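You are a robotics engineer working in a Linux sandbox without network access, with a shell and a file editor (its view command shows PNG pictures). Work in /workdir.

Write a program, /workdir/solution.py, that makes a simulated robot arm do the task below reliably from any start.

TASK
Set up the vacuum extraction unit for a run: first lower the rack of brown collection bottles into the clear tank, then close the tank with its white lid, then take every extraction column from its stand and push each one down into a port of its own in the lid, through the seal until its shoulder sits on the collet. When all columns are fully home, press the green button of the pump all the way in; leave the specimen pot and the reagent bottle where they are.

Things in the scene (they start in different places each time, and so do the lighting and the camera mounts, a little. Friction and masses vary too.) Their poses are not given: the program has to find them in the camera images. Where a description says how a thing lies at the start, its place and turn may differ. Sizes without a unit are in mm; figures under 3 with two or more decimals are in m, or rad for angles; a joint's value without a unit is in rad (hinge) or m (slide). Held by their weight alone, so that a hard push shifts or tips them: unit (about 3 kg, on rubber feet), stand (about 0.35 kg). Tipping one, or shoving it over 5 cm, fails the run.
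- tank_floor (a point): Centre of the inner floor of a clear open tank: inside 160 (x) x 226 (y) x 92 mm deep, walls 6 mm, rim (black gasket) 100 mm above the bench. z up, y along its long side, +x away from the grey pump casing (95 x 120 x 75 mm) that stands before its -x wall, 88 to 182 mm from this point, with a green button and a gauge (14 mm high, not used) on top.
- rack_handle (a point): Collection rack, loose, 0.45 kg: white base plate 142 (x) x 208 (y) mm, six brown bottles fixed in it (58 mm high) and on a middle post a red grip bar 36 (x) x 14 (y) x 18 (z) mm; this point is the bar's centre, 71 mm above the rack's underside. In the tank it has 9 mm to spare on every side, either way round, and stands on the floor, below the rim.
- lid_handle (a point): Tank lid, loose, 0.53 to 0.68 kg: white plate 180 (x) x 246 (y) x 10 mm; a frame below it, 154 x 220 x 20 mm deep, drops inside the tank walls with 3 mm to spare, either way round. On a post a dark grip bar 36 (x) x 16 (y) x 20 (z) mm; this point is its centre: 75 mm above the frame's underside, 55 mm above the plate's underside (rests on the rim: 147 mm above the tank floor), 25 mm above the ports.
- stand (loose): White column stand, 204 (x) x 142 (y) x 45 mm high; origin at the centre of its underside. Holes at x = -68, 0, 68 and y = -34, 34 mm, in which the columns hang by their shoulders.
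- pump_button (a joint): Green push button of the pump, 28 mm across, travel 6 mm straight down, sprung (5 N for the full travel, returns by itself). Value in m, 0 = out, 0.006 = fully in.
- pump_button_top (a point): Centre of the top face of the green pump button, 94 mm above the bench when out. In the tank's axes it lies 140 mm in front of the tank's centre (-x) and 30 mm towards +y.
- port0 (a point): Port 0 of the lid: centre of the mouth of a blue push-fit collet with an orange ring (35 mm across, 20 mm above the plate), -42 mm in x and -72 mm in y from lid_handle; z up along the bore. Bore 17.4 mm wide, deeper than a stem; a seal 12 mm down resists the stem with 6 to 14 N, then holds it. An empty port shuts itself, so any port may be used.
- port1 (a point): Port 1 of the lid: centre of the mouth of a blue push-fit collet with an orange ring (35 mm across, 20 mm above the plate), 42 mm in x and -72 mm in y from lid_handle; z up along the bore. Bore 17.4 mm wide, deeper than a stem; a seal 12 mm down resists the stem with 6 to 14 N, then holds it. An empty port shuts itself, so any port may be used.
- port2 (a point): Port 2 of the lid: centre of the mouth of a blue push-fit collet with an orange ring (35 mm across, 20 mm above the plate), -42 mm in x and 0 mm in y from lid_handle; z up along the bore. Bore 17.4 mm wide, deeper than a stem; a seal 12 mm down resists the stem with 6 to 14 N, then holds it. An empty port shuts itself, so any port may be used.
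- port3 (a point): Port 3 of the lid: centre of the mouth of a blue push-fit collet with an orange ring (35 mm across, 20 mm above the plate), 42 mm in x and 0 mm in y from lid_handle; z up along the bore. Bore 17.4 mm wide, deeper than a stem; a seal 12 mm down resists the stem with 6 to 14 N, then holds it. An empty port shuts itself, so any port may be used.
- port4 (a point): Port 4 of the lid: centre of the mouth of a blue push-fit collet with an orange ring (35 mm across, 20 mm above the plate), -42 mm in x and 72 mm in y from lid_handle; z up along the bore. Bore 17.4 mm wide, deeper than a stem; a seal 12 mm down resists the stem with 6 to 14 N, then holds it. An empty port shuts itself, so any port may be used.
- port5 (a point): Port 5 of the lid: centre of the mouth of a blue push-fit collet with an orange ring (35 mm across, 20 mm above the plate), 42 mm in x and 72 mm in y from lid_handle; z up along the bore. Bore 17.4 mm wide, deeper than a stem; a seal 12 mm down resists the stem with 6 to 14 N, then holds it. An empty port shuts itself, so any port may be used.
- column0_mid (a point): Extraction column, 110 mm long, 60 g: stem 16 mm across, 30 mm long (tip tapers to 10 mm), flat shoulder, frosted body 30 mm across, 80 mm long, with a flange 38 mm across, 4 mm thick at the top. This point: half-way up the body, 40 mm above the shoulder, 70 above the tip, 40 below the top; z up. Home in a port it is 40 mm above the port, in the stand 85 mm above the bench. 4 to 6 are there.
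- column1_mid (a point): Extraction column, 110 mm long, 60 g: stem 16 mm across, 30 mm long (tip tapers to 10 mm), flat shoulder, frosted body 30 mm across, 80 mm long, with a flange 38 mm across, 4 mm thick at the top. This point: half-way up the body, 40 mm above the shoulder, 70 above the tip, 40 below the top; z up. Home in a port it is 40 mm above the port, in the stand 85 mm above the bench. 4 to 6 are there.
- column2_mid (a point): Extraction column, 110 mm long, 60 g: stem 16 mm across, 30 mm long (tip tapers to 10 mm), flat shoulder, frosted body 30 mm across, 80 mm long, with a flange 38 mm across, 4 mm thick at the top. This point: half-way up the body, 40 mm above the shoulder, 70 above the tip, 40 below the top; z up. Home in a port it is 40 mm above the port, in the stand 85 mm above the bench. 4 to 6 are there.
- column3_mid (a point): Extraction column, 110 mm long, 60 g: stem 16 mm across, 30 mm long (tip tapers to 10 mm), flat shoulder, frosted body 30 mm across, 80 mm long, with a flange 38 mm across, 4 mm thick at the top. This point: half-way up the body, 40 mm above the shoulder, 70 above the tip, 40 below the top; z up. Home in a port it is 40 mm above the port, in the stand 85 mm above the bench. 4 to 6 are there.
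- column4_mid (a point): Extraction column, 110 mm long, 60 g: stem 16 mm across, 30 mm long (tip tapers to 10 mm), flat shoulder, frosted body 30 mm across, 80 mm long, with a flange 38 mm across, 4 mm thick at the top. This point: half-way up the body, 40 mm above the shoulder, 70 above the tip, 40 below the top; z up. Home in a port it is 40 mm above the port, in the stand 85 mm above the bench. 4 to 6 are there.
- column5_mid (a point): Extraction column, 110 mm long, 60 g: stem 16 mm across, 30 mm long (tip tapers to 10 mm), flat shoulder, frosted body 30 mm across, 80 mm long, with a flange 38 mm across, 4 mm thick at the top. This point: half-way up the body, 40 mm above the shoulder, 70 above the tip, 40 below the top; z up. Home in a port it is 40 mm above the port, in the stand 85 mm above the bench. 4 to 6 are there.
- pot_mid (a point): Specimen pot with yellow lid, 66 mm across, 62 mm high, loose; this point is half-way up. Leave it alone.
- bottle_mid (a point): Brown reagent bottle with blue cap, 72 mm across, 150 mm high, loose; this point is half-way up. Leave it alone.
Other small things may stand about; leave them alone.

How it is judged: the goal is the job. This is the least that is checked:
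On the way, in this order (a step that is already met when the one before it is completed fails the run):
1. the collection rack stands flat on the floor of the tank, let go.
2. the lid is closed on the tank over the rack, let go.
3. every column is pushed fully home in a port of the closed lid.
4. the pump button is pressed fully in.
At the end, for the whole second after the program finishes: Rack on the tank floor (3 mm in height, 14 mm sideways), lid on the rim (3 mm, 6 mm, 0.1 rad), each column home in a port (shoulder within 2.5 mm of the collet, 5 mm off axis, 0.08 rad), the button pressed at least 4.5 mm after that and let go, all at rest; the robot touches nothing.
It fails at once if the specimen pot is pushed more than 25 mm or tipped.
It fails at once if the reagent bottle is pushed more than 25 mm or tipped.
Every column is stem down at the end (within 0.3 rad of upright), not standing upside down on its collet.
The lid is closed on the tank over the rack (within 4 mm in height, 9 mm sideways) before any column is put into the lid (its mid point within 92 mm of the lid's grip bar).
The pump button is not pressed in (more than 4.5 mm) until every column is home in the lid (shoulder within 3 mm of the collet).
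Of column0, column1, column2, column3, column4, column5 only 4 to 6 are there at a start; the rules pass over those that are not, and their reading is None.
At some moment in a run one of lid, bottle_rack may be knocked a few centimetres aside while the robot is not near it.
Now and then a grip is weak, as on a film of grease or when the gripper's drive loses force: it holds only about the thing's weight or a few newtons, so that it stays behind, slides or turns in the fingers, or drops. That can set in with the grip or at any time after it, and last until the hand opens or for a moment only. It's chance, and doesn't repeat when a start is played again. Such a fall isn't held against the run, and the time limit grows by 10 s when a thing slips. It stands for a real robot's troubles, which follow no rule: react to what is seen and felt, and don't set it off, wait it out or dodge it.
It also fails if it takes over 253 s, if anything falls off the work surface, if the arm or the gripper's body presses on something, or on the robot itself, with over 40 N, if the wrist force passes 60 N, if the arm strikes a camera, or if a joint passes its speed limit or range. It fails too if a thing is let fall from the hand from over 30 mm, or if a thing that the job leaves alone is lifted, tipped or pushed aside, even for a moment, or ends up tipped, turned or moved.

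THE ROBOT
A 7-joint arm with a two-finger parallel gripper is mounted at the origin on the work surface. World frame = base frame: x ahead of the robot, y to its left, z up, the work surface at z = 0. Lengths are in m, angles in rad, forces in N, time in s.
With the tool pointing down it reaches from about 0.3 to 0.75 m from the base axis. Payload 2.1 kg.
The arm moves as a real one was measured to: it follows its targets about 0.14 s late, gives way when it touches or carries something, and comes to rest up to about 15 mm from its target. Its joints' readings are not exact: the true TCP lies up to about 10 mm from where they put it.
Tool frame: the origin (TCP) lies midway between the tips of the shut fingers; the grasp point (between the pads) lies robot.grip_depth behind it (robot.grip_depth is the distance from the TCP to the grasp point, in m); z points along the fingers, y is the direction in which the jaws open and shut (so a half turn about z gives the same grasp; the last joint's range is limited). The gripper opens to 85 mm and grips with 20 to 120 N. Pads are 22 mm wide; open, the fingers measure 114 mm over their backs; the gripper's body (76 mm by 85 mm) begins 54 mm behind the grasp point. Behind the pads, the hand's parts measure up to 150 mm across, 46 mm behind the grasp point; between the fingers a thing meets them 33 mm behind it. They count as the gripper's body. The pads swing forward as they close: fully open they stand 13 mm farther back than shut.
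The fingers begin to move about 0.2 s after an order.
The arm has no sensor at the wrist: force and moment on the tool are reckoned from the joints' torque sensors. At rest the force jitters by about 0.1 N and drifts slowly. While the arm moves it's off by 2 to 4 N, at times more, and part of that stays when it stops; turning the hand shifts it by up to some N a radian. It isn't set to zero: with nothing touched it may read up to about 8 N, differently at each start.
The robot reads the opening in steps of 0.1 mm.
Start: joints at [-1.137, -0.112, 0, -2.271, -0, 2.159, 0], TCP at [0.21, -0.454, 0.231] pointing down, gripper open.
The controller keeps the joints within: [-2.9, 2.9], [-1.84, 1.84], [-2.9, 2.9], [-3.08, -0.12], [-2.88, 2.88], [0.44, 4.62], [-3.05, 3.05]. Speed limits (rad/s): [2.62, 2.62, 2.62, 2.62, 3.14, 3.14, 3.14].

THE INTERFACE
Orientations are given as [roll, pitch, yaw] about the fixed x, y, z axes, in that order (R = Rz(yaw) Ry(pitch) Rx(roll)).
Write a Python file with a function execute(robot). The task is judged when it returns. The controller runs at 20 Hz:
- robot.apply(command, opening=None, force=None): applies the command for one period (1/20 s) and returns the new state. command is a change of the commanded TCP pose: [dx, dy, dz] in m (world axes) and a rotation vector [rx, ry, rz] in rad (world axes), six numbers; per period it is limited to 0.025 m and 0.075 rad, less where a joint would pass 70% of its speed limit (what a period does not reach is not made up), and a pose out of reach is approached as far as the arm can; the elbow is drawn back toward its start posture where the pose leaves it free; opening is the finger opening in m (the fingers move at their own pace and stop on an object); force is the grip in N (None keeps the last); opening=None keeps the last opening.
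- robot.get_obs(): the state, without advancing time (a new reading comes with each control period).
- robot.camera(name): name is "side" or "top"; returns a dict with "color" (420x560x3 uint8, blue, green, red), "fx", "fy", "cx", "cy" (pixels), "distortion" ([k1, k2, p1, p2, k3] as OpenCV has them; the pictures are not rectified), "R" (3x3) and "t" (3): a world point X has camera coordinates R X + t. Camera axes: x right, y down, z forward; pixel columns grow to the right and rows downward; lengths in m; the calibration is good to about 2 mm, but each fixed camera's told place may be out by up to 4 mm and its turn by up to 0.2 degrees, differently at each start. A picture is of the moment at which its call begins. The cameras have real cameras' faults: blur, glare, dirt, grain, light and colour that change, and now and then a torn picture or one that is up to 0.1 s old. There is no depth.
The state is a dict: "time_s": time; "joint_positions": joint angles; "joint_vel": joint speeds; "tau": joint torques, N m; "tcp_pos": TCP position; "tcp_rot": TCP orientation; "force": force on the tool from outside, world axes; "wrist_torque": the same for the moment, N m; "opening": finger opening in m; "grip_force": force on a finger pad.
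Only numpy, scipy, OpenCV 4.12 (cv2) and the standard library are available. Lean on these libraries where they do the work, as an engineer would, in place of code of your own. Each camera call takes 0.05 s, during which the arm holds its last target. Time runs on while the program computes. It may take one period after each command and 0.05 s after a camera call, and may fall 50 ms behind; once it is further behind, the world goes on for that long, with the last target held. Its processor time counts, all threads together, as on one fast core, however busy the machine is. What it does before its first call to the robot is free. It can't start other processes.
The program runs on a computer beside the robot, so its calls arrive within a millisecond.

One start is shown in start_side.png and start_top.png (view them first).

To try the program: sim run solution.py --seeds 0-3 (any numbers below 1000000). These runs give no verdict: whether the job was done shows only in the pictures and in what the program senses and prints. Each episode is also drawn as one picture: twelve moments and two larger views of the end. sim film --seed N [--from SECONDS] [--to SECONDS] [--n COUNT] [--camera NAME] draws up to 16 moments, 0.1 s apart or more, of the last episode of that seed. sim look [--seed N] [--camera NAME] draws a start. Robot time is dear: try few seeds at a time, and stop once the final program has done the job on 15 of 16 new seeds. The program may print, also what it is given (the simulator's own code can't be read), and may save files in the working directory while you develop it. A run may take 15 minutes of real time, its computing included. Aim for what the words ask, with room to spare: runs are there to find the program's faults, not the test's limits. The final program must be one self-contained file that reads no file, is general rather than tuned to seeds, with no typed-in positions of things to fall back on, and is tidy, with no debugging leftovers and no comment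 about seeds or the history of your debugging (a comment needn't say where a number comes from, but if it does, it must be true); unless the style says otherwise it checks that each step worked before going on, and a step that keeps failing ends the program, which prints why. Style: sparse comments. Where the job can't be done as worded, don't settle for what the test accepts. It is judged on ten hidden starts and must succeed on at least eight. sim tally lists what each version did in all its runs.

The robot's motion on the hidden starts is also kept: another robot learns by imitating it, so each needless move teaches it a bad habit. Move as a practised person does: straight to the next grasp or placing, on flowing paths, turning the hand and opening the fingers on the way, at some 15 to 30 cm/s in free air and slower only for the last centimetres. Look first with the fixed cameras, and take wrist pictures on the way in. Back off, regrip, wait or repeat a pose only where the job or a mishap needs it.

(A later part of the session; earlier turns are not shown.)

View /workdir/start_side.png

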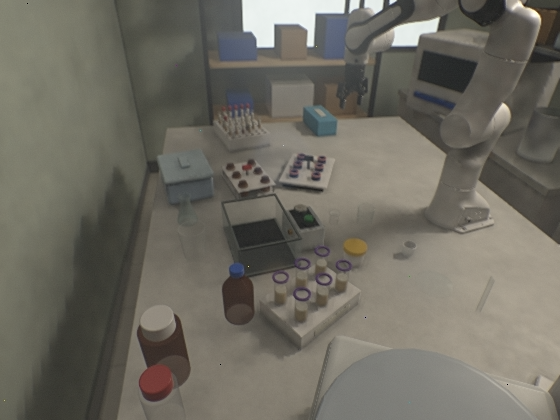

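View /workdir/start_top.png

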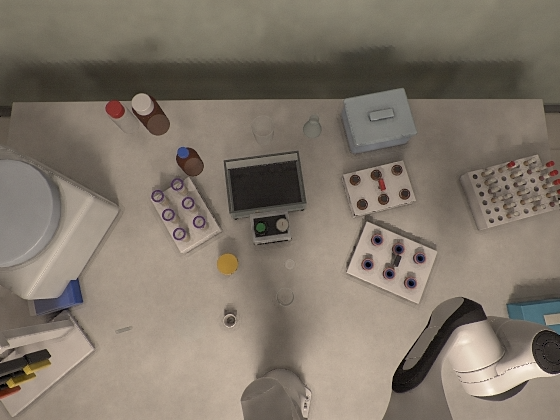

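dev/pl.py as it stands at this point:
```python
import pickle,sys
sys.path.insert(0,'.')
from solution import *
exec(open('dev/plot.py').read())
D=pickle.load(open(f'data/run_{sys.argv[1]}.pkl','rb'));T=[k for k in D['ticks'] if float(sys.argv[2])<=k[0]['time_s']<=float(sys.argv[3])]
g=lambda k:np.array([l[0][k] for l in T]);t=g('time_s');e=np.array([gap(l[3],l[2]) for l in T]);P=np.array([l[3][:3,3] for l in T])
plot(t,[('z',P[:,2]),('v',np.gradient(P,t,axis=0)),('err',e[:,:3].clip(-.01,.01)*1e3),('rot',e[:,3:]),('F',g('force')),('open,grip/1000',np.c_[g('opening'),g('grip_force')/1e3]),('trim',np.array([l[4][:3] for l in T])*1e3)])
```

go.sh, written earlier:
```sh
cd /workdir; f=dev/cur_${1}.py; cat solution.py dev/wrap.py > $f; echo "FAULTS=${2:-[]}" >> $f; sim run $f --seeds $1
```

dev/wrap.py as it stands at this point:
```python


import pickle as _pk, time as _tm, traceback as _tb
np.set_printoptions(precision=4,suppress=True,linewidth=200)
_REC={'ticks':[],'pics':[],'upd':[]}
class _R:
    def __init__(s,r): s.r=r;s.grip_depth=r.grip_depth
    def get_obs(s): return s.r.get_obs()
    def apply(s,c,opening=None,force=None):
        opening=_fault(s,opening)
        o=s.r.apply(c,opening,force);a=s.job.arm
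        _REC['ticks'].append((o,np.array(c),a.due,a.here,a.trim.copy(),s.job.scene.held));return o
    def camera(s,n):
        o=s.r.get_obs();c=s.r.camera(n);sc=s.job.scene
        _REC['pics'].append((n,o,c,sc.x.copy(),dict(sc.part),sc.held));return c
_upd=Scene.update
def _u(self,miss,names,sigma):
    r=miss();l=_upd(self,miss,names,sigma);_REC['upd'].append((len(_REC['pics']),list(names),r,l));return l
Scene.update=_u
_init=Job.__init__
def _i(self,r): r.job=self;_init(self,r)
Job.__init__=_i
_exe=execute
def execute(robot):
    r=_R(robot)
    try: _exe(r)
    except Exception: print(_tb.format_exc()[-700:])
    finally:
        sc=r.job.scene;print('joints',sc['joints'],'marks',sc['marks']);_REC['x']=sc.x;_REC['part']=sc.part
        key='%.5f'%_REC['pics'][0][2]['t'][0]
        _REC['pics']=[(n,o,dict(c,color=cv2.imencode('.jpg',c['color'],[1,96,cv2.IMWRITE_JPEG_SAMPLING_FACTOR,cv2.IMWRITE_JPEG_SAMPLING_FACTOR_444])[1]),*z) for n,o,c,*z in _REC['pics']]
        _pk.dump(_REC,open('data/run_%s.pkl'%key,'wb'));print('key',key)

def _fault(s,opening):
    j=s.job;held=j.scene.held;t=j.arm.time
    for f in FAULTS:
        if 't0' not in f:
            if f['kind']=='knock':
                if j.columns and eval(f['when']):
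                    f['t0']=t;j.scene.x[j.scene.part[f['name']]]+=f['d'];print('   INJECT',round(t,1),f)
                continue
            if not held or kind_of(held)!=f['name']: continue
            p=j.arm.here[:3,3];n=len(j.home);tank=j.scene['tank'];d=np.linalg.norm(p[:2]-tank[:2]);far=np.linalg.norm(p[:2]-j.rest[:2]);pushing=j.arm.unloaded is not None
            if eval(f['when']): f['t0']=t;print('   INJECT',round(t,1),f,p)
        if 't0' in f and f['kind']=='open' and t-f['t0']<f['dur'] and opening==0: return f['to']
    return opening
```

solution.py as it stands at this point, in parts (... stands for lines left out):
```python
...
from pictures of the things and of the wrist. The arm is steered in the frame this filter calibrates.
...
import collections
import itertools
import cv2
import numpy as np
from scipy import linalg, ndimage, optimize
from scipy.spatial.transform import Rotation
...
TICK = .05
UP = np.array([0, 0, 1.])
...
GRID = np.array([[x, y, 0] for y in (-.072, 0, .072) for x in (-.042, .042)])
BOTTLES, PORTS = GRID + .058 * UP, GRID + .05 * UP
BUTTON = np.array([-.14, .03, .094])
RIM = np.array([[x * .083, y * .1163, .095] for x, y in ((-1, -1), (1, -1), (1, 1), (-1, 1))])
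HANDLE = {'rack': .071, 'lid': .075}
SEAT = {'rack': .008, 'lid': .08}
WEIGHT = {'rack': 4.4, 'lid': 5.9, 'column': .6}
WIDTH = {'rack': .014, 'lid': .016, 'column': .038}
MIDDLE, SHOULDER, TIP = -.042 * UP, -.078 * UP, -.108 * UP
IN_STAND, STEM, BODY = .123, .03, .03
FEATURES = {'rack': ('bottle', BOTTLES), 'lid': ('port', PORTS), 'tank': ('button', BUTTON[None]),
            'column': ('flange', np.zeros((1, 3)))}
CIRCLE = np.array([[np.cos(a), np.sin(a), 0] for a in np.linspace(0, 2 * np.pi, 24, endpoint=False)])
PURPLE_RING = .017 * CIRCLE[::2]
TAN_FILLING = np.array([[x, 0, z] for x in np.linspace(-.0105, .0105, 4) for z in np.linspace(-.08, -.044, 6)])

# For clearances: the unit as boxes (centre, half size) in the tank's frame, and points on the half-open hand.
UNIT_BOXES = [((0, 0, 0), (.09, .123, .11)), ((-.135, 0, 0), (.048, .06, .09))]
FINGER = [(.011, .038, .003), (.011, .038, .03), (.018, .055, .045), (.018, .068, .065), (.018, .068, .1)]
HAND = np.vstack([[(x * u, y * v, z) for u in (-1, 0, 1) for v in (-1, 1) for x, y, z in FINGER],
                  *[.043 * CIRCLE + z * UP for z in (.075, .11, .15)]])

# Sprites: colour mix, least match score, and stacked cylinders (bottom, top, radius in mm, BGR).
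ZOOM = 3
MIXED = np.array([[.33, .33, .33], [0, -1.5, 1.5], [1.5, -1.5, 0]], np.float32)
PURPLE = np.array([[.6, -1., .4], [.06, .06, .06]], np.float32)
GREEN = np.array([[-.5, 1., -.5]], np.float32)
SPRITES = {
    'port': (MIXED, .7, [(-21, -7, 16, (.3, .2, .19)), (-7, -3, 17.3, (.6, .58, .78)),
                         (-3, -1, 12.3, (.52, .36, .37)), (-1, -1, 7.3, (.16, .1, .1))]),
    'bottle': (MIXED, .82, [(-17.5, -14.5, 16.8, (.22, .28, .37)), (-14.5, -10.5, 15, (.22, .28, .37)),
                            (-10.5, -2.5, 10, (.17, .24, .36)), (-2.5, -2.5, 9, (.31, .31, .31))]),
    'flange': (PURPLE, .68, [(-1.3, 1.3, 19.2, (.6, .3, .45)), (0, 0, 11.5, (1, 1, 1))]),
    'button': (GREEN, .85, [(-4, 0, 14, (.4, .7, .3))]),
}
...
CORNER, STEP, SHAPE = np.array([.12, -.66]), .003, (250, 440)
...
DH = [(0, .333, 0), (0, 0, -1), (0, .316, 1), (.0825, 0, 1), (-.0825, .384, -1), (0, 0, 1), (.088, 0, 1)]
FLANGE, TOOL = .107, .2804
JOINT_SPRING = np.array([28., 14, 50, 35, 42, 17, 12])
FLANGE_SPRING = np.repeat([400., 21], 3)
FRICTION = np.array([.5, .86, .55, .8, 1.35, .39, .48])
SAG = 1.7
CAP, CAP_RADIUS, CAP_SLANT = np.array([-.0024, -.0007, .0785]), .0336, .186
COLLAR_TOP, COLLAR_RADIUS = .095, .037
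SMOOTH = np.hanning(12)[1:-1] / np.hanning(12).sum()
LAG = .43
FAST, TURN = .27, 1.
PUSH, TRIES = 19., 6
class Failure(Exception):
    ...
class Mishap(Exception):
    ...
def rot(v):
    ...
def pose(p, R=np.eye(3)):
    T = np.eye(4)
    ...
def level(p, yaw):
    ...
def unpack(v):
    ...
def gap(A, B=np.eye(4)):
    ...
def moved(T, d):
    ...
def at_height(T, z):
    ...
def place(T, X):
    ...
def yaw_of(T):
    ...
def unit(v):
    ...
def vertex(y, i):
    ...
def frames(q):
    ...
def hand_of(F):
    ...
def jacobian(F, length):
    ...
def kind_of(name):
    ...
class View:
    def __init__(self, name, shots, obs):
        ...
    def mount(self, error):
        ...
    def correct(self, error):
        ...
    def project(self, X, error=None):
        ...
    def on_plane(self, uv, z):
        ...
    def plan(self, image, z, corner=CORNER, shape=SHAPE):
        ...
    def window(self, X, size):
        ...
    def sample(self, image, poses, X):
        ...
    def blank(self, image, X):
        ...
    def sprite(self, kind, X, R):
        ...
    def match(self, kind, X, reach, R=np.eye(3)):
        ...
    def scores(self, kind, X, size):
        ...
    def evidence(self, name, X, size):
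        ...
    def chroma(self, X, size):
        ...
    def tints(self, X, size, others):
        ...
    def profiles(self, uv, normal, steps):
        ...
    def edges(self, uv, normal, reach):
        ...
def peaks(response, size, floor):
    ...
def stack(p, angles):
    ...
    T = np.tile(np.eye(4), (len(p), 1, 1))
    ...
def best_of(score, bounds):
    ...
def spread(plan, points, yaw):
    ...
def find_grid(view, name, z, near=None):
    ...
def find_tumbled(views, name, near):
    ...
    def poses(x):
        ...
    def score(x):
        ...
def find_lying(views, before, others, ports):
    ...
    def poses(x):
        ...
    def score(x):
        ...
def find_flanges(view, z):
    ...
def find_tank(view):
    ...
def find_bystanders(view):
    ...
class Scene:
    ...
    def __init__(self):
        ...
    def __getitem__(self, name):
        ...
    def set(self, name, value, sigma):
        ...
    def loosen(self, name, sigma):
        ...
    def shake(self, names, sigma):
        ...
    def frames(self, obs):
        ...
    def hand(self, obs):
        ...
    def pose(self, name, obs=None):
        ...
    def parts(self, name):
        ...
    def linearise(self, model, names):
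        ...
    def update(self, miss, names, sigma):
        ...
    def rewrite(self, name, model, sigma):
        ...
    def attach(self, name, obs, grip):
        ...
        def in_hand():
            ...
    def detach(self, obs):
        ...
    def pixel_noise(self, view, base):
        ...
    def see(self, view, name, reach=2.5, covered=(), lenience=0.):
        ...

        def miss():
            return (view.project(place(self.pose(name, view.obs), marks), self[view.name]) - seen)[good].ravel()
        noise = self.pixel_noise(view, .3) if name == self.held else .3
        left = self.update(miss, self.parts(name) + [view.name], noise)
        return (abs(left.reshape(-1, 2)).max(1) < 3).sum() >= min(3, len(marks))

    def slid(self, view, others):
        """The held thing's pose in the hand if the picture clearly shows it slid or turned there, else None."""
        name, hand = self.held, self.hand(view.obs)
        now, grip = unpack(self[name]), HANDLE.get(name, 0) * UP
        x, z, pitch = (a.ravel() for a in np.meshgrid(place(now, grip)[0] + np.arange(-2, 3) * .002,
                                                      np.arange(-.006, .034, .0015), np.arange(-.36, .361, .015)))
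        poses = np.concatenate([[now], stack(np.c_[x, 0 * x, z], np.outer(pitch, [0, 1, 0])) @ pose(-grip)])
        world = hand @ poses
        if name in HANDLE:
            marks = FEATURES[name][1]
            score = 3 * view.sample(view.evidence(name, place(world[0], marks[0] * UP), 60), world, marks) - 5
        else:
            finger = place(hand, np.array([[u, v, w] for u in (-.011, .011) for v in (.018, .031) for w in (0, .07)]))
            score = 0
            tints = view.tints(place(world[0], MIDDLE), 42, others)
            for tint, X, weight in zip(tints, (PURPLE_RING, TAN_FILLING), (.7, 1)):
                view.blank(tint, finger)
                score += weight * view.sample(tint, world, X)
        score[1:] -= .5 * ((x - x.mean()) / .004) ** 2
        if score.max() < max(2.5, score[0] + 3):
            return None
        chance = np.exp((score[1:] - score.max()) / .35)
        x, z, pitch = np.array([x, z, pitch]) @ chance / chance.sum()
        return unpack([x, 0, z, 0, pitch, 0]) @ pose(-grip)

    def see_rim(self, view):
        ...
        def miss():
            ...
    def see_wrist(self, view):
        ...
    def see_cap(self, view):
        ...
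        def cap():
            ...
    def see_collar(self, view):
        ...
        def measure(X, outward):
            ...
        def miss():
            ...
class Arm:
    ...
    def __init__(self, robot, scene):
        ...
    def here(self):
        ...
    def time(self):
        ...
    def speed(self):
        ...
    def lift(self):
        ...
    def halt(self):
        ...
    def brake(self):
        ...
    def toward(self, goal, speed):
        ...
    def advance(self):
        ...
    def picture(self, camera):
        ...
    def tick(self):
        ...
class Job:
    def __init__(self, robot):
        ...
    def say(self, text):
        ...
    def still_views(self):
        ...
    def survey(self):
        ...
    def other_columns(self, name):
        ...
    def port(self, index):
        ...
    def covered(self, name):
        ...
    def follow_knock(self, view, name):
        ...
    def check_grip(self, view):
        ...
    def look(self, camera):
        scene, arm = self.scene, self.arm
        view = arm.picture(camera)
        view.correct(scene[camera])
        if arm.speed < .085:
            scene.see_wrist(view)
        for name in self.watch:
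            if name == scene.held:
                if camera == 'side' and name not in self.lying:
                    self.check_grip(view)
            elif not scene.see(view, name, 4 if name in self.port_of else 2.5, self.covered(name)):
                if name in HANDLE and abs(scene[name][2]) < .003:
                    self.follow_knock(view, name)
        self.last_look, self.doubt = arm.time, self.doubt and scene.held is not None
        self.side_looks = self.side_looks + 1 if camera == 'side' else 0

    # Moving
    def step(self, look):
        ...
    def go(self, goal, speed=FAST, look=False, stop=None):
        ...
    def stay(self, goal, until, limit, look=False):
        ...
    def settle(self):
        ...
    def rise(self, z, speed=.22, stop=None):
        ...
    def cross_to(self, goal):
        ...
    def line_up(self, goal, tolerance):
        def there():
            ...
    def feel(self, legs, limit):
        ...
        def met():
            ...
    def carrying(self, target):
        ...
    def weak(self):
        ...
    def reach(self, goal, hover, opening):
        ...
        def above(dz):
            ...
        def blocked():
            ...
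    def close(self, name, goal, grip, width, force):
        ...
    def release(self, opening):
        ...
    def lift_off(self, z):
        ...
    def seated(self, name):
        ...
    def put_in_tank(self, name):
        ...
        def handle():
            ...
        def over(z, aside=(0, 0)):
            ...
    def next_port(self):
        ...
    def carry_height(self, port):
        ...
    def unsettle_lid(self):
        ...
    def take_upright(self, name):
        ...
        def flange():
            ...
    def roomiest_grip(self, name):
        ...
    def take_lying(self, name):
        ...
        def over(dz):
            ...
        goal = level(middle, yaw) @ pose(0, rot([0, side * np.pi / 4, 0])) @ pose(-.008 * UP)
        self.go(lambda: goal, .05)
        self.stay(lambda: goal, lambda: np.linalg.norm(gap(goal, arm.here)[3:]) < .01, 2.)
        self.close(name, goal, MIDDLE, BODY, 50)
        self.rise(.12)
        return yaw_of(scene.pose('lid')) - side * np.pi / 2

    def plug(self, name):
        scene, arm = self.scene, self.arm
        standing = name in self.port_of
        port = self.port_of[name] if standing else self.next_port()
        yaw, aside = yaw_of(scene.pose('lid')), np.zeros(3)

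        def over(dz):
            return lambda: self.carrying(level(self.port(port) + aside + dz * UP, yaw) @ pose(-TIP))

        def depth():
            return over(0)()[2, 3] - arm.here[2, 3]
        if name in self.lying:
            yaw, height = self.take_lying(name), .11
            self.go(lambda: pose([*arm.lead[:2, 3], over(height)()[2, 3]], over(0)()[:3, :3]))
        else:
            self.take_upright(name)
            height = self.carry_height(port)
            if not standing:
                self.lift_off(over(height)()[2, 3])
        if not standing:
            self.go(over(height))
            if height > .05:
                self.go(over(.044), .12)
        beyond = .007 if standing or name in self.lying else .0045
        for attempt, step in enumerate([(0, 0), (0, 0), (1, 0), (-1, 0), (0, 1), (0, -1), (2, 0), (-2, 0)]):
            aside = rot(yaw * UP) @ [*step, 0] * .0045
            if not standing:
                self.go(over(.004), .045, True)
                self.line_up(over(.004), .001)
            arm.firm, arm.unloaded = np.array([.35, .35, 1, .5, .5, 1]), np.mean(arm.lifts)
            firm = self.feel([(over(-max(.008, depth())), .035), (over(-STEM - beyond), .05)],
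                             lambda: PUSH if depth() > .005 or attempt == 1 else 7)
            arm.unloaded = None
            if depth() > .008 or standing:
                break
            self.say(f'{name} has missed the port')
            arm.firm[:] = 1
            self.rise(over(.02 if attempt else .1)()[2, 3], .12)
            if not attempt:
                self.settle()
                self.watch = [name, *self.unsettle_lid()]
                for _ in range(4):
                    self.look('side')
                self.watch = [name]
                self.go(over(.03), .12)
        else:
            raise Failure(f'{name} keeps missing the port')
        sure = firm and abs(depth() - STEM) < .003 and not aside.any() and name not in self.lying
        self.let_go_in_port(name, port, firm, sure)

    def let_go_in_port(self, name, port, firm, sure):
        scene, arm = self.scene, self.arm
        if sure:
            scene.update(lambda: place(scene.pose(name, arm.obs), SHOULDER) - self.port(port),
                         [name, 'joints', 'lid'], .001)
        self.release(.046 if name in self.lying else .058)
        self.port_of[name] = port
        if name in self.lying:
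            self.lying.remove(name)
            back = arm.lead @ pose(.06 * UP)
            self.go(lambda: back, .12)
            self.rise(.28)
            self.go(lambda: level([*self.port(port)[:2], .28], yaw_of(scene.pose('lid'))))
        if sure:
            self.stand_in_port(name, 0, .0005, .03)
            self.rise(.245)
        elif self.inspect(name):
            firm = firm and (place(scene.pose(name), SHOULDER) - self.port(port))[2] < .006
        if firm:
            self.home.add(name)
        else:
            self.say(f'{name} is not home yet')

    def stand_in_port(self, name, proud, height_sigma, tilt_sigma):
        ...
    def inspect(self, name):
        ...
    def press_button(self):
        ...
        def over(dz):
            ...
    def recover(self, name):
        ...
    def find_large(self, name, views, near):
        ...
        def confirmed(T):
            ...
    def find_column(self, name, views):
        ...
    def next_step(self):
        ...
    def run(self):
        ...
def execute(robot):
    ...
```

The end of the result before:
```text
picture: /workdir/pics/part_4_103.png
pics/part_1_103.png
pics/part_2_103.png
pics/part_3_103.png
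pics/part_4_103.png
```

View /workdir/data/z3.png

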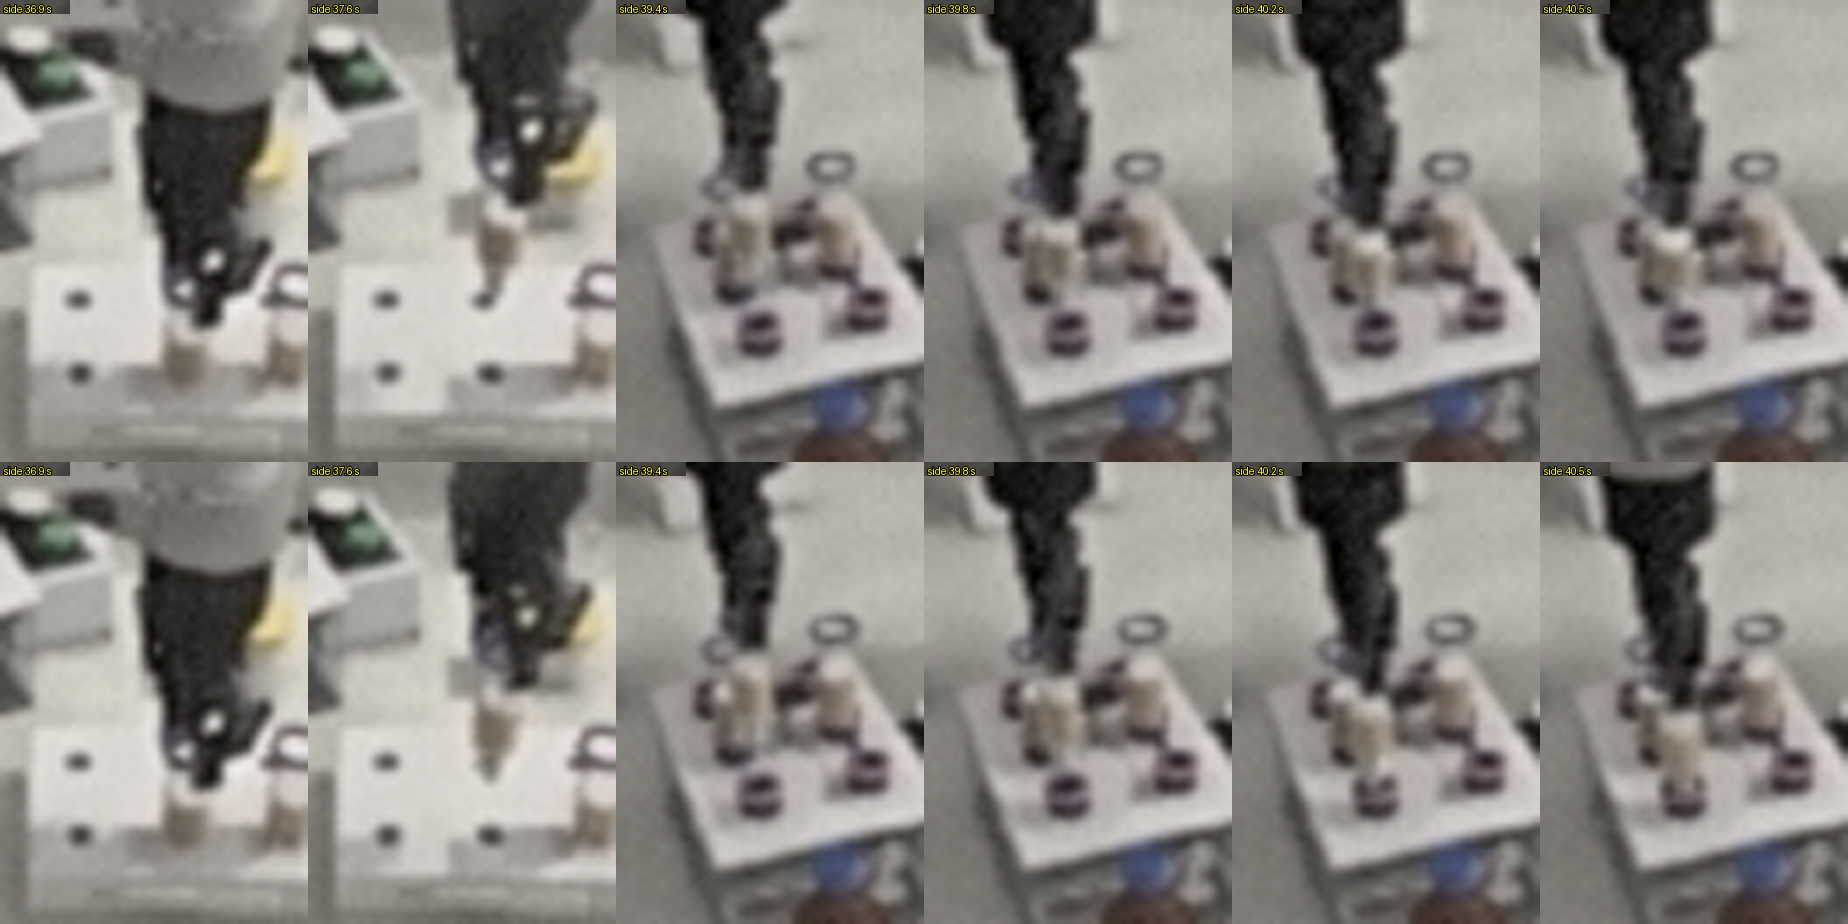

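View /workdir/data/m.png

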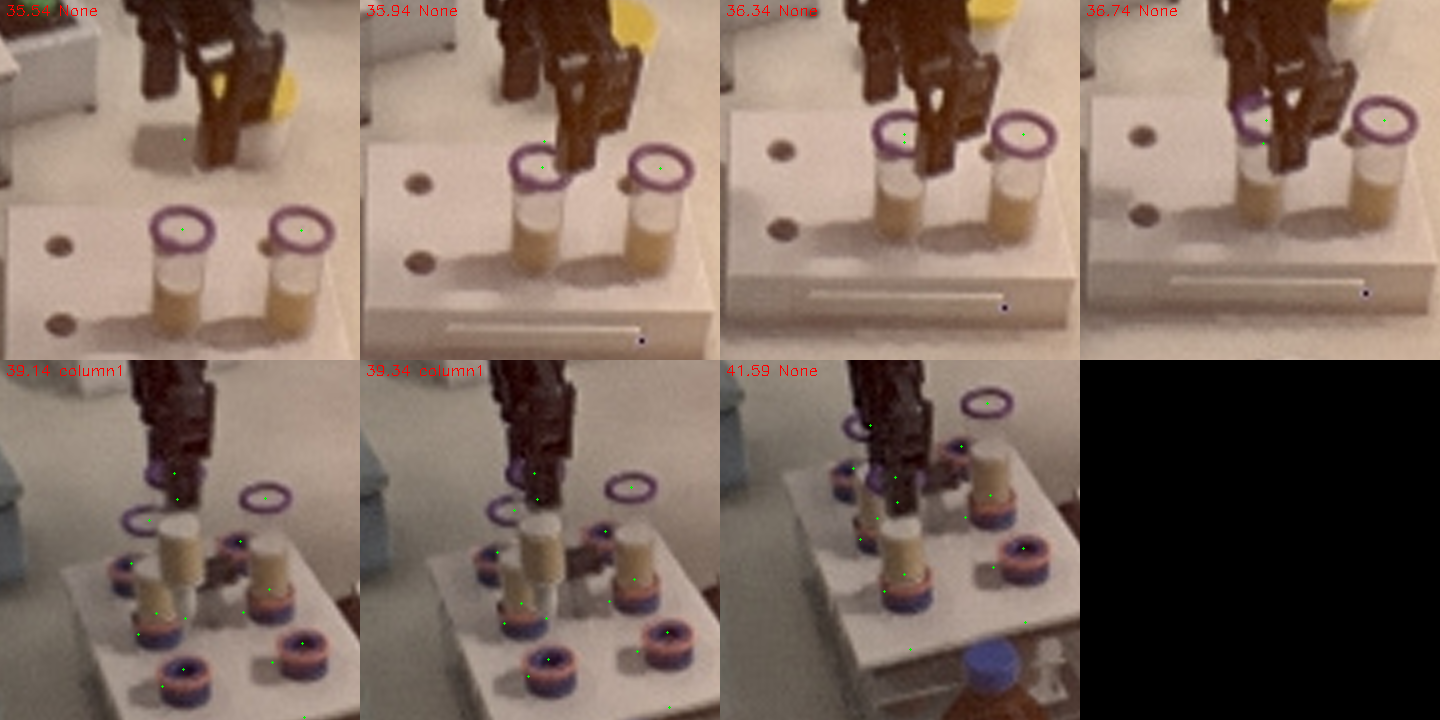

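```bash
cd /workdir && python3 - <<'E'
import cv2,numpy as np
np.set_printoptions(precision=2,suppress=True)
def tiles(n):
    im=cv2.imread(f'pics/part_{n}_103.png').astype(np.float32)
    return [im[r*225:(r+1)*225,c*300:(c+1)*300] for r in range(4) for c in range(4)]
A,B=tiles(3),tiles(4)
rows=[[],[]]
for k in range(3,12):
    res=[]
    for j,T in enumerate((A,B)):
        t=cv2.resize(T[k],None,fx=8,fy=8,interpolation=cv2.INTER_CUBIC)
        if j==0:
            d=cv2.GaussianBlur((t.mean(2)<35).astype(np.float32),(0,0),25);d[:400]=0;d[:,:850]=0;d[:,1600:]=0;d[1200:]=0
            v,u=np.unravel_index(d.argmax(),d.shape); tm=t[v-60:v+170,u-90:u+90]
        s=cv2.matchTemplate(t[v-140:v+250,u-170:u+170],tm,cv2.TM_SQDIFF);p=np.array(cv2.minMaxLoc(s)[2])-80
        c=t[v+p[1]+60:v+p[1]+420,u+p[0]-80:u+p[0]+110].clip(0,255).astype(np.uint8).copy()
        for y in range(0,360,40): c[y,::6]=(0,255,0)
        rows[j].append(c);res.append(p)
    print(k,res)
cv2.imwrite('data/z3.png',np.vstack([np.hstack(r) for r in rows]))
E
python3 dev/pl.py -0.00219 36 42; ls -la data/run_*; python3 - <<'E'
import pickle,sys
sys.path.insert(0,'/workdir')
from solution import *
D=pickle.load(open('/workdir/data/run_-0.00219.pkl','rb'))
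for n,o,c,*_ in D['pics'][:2]: print(n,View(n,[dict(c,color=cv2.imdecode(c['color'],1))],o).eye,c['fx'])
E
```

View /workdir/data/z3.png

View /workdir/data/l.png

```text
3 [array([0, 0]), array([-3, 34])]
4 [array([0, 0]), array([22, 16])]
5 [array([0, 0]), array([33, 14])]
6 [array([0, 0]), array([29, 10])]
7 [array([0, 0]), array([ 8, -3])]
8 [array([0, 0]), array([ 0, -3])]
9 [array([0, 0]), array([ 0, -4])]
10 [array([0, 0]), array([2, 2])]
11 [array([0, 0]), array([ 5, 27])]
-rw-r--r-- 1 agent agent  8263858 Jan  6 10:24 data/run_-0.00219.pkl
-rw-r--r-- 1 agent agent 15529402 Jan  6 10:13 data/run_-0.01874.pkl
-rw-r--r-- 1 agent agent 17257701 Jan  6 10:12 data/run_-0.02646.pkl
-rw-r--r-- 1 agent agent 16088132 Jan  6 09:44 data/run_-0.03502.pkl
-rw-r--r-- 1 agent agent  8857641 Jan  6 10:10 data/run_0.00019.pkl
-rw-r--r-- 1 agent agent 18259647 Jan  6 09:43 data/run_0.00920.pkl
top [ 0.33642552 -0.01296223  1.21346043] 378.0991666666667
side [0.75510563 0.92177375 0.72263878] 377.475
```

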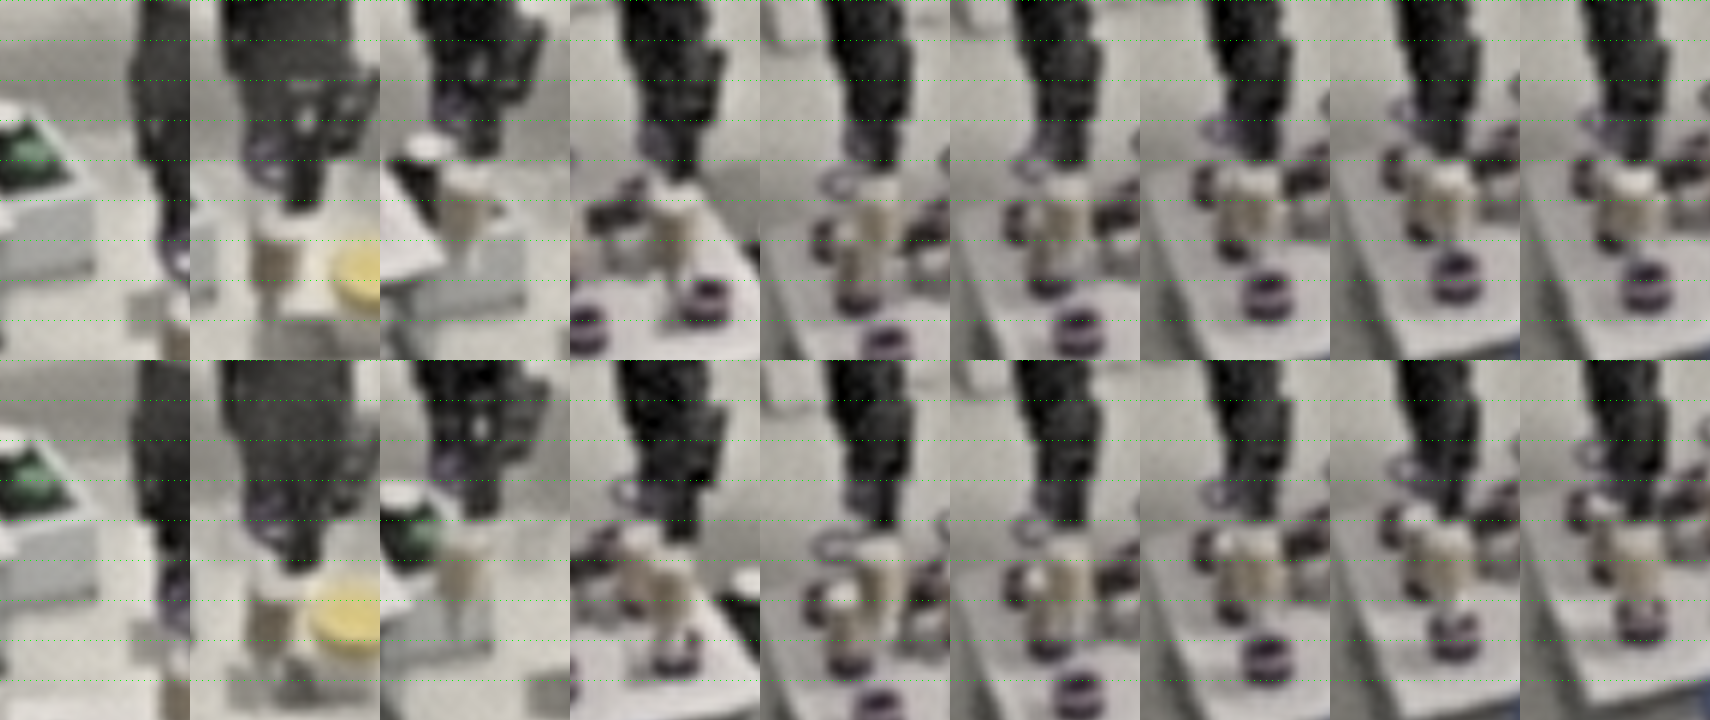

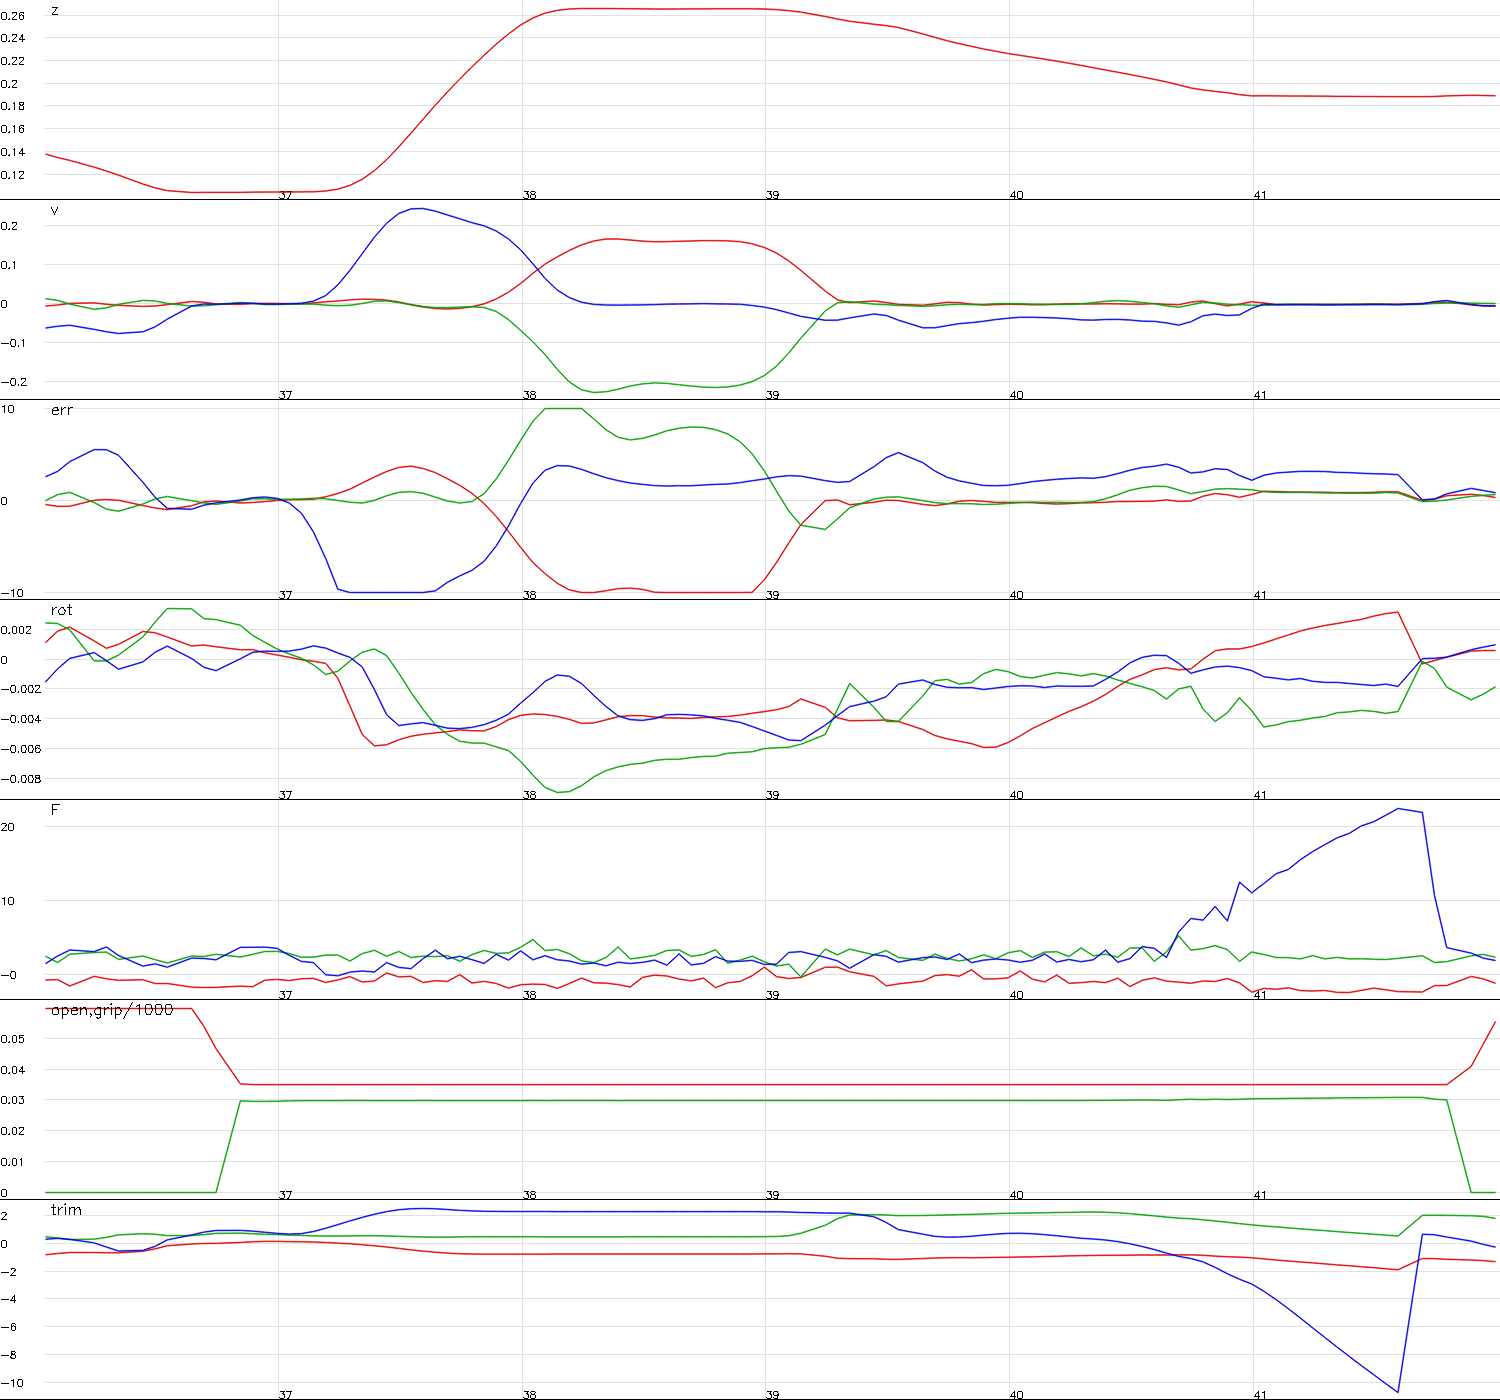

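```bash
cd /workdir && python3 - <<'E'
s=open('solution.py').read()
def rep(a,b):
    global s
    assert s.count(a)==1,(s.count(a),a)
    s=s.replace(a,b)
rep('''    def slid(self, view, others):
''','''    def held_tints(self, view, others):
        """The tints around the held column, without the finger that is in front of it."""
        hand = self.hand(view.obs)
        near = np.sign((view.eye - hand[:3, 3]) @ hand[:3, 1])
        finger = np.array([[u, near * v, w] for u in (-.011, .011) for v in (.018, .031) for w in (0, .07)])
        tints = view.tints(place(self.pose(self.held, view.obs), MIDDLE), 42, others)
        for tint in tints:
            view.blank(tint, place(hand, finger))
        return tints

    def fit_held(self, views, others):
        """Score and pose in the hand of the held column, from pictures with the hand turned different ways."""
        along, terms = self[self.held][0], []
        for view in views:
            hand = self.hand(view.obs)
            facing = level(0, np.arctan2(*place(np.linalg.inv(hand), view.eye)[1::-1]))
            purple, tan = self.held_tints(view, others)
            terms += [(view, purple, hand, PURPLE_RING), (view, tan, hand, place(facing, TAN_FRONT))]

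        def poses(x):
            return stack(x[:, [0, 0, 1]] * [1, 0, 1], x[:, [2, 3, 3]] * [1, 1, 0])

        def score(x):
            T = poses(x)
            fit = sum(view.sample(tint, hand @ T, X) for view, tint, hand, X in terms) / len(views)
            return fit - .5 * ((x[:, 0] - along) / .004) ** 2
        value, x = best_of(score, [(along - .006, along + .006), (-.004, .034), (-.3, .3), (-.45, .45)])
        return value, poses(x[None])[0]

    def slid(self, view, others):
''')
rep('''            finger = place(hand, np.array([[u, v, w] for u in (-.011, .011) for v in (.018, .031) for w in (0, .07)]))
            score = 0
            tints = view.tints(place(world[0], MIDDLE), 42, others)
            for tint, X, weight in zip(tints, (PURPLE_RING, TAN_FILLING), (.7, 1)):
                view.blank(tint, finger)
                score += weight * view.sample(tint, world, X)
''','''            purple, tan = self.held_tints(view, others)
            score = .7 * view.sample(purple, world, PURPLE_RING) + view.sample(tan, world, TAN_FILLING)
''')
rep('''for z in np.linspace(-.08, -.044, 6)])
''','''for z in np.linspace(-.08, -.044, 6)])
TAN_FRONT = np.vstack([.0135 * CIRCLE[[-5, -3, -1, 1, 3, 5]] + z * UP for z in np.linspace(-.075, -.044, 5)])
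''')
rep('''        self.side_looks = self.side_looks + 1 if camera == 'side' else 0
''','''        self.side_looks = self.side_looks + 1 if camera == 'side' else 0
        return view
''')
rep('''    def plug(self, name):
''','''    def measure_grip(self, name):
        """A lean toward the side camera shows only with the hand turned; True if the column was made out."""
        scene, arm = self.scene, self.arm
        hover, views = level(arm.lead[:3, 3], yaw_of(arm.lead)), []
        self.watch = self.unsettle_lid()
        for goal in (hover, hover @ level(0, -np.pi / 2)):
            self.go(lambda: goal)
            self.stay(lambda: goal, lambda: (abs(gap(goal, arm.here)) < np.repeat([.002, .015], 3)).all(), 1.5)
            views += [self.look('side') for _ in range(3)]
            self.watch = []
        score, T = scene.fit_held(views, self.other_columns(name))
        self.say(f'DEBUG {score:.1f} {gap(T).round(4)} was {scene[name].round(4)} tip {place(T, TIP).round(4)}')
        if score > 4:
            scene.set(name, gap(T), [.001, .0003, .002, .015, .015, .003])
        self.go(lambda: hover)
        return score > 4

    def plug(self, name):
''')
a=s.index("        beyond = .007 if standing"); b=s.index("        sure = firm and abs(depth()")
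s=s[:a]+'''        beyond = .007 if standing or name in self.lying else .0045
        known = name in self.lying
        for attempt, step in enumerate([(0, 0), (0, 0), (0, 1), (0, -1), (0, 0), (1, 0), (-1, 0), (0, 2), (0, -2)]):
            aside = rot(yaw * UP) @ [*step, 0] * .0045
            if not standing:
                self.go(over(.004), .045, True)
                self.line_up(over(.004), .001)
            arm.firm, arm.unloaded = np.array([.35, .35, 1, .5, .5, 1]), np.mean(arm.lifts)
            firm = self.feel([(over(-max(.008, depth())), .035), (over(-STEM - beyond), .05)],
                             lambda: PUSH if depth() > .005 else 10 if attempt else 7)
            arm.unloaded = None
            self.say(f'DEBUG depth {depth():.4f} {firm}')
            # A firm stop short of home may be the lid's plate beside the collet.
            if standing or depth() > (.008 if known or not firm else STEM - .004):
                break
            self.say(f'{name} has missed the port')
            arm.firm[:] = 1
            if attempt in (0, 3) and name not in self.lying:
                self.rise(over(.11)()[2, 3], .15)
                known = self.measure_grip(name)
                self.go(over(.044), .15)
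            else:
                self.rise(over(.02)()[2, 3], .12)
        else:
            raise Failure(f'{name} keeps missing the port')
'''+s[b:]
rep('''        elif self.inspect(name):
            firm = firm and (place(scene.pose(name), SHOULDER) - self.port(port))[2] < .006
''','''        elif self.inspect(name):
            firm = firm and (place(scene.pose(name), SHOULDER) - self.port(port))[2] < .006
        else:
            raise Mishap('not to be seen in its port')
''')
open('solution.py','w').write(s)

w=open('dev/wrap.py').read()
w=w.replace('''            if f['kind']=='knock':''','''            if f['kind']=='tilt': continue
            if f['kind']=='knock':''')
w+='''
_lo=Job.lift_off
def _l(self,z):
    for f in FAULTS:
        if f['kind']=='tilt' and 't0' not in f and kind_of(self.scene.held)=='column' and len(self.home)==f['n']:
            f['t0']=self.arm.time;print('   INJECT',f)
            if 'est' in f: self.scene.x[self.scene.part[self.scene.held]]+=f['est']
            else:
                g=moved(self.arm.lead,np.r_[0,0,.024,0,0,0]);self.go(lambda:g,.05);self.settle()
                g2=g@pose(f['d']);self.go(lambda:g2,.03);self.settle();print(self.arm.obs['opening'])
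    _lo(self,z)
Job.lift_off=_l
'''
open('dev/wrap.py','w').write(w)
E
bash dev/go.sh 103 "[dict(kind='tilt',n=0,est=[0,0,0,.12,0,0]),dict(kind='tilt',n=1,d=[0,.013,0]),dict(kind='tilt',n=2,d=[0,.02,0]),dict(kind='tilt',n=3,d=[.006,-.014,0])]"
```

```text
seed 103: ran (84.42 s, 0.77 s of it while the program computed)
  peaks (forces smoothed over 0.04 s; joint_speed as a share of its limit): {'wrist_N': 21.28, 'joint_speed': 0.32}
  printed:
       INJECT {'kind': 'tilt', 'n': 0, 'est': [0, 0, 0, 0.12, 0, 0], 't0': 20.525}
      24.4 s  DEBUG depth 0.0030 True
      24.4 s  column3 has missed the port
      28.4 s  DEBUG 9.1 [-0.001  -0.      0.0179 -0.0902  0.0097  0.0004] was [ 0.0002  0.      0.0183  0.12   -0.0012  0.    ] tip [-0.0021 -0.0097 -0.0896]
      32.1 s  DEBUG depth 0.0037 True
      32.1 s  column3 has missed the port
      33.9 s  DEBUG depth 0.0026 True
      33.9 s  column3 has missed the port
      37.3 s  DEBUG depth 0.0321 True
       INJECT {'kind': 'tilt', 'n': 1, 'd': [0, 0.013, 0], 't0': 41.8}
    0.035148
      48.0 s  DEBUG depth 0.0313 True
       INJECT {'kind': 'tilt', 'n': 2, 'd': [0, 0.02, 0], 't0': 51.55}
    0.035148
      58.2 s  DEBUG depth 0.0315 True
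      61.5 s  column0: the fingers cannot get to it
      62.5 s  standing back to look for column0
       INJECT {'kind': 'tilt', 'n': 3, 'd': [0.006, -0.014, 0], 't0': 72.55}
    0.035148
      78.8 s  DEBUG depth 0.0313 True
      83.0 s  done
    joints [ 0.0085  0.0089  0.0039 -0.0052 -0.0028  0.0013  0.0008] marks [-0.0003 -0.0001 -0.0012  0.0003]
    key -0.00219
seed 103 drawn, picture: /workdir/pics/film_40_103.png
1 run
```

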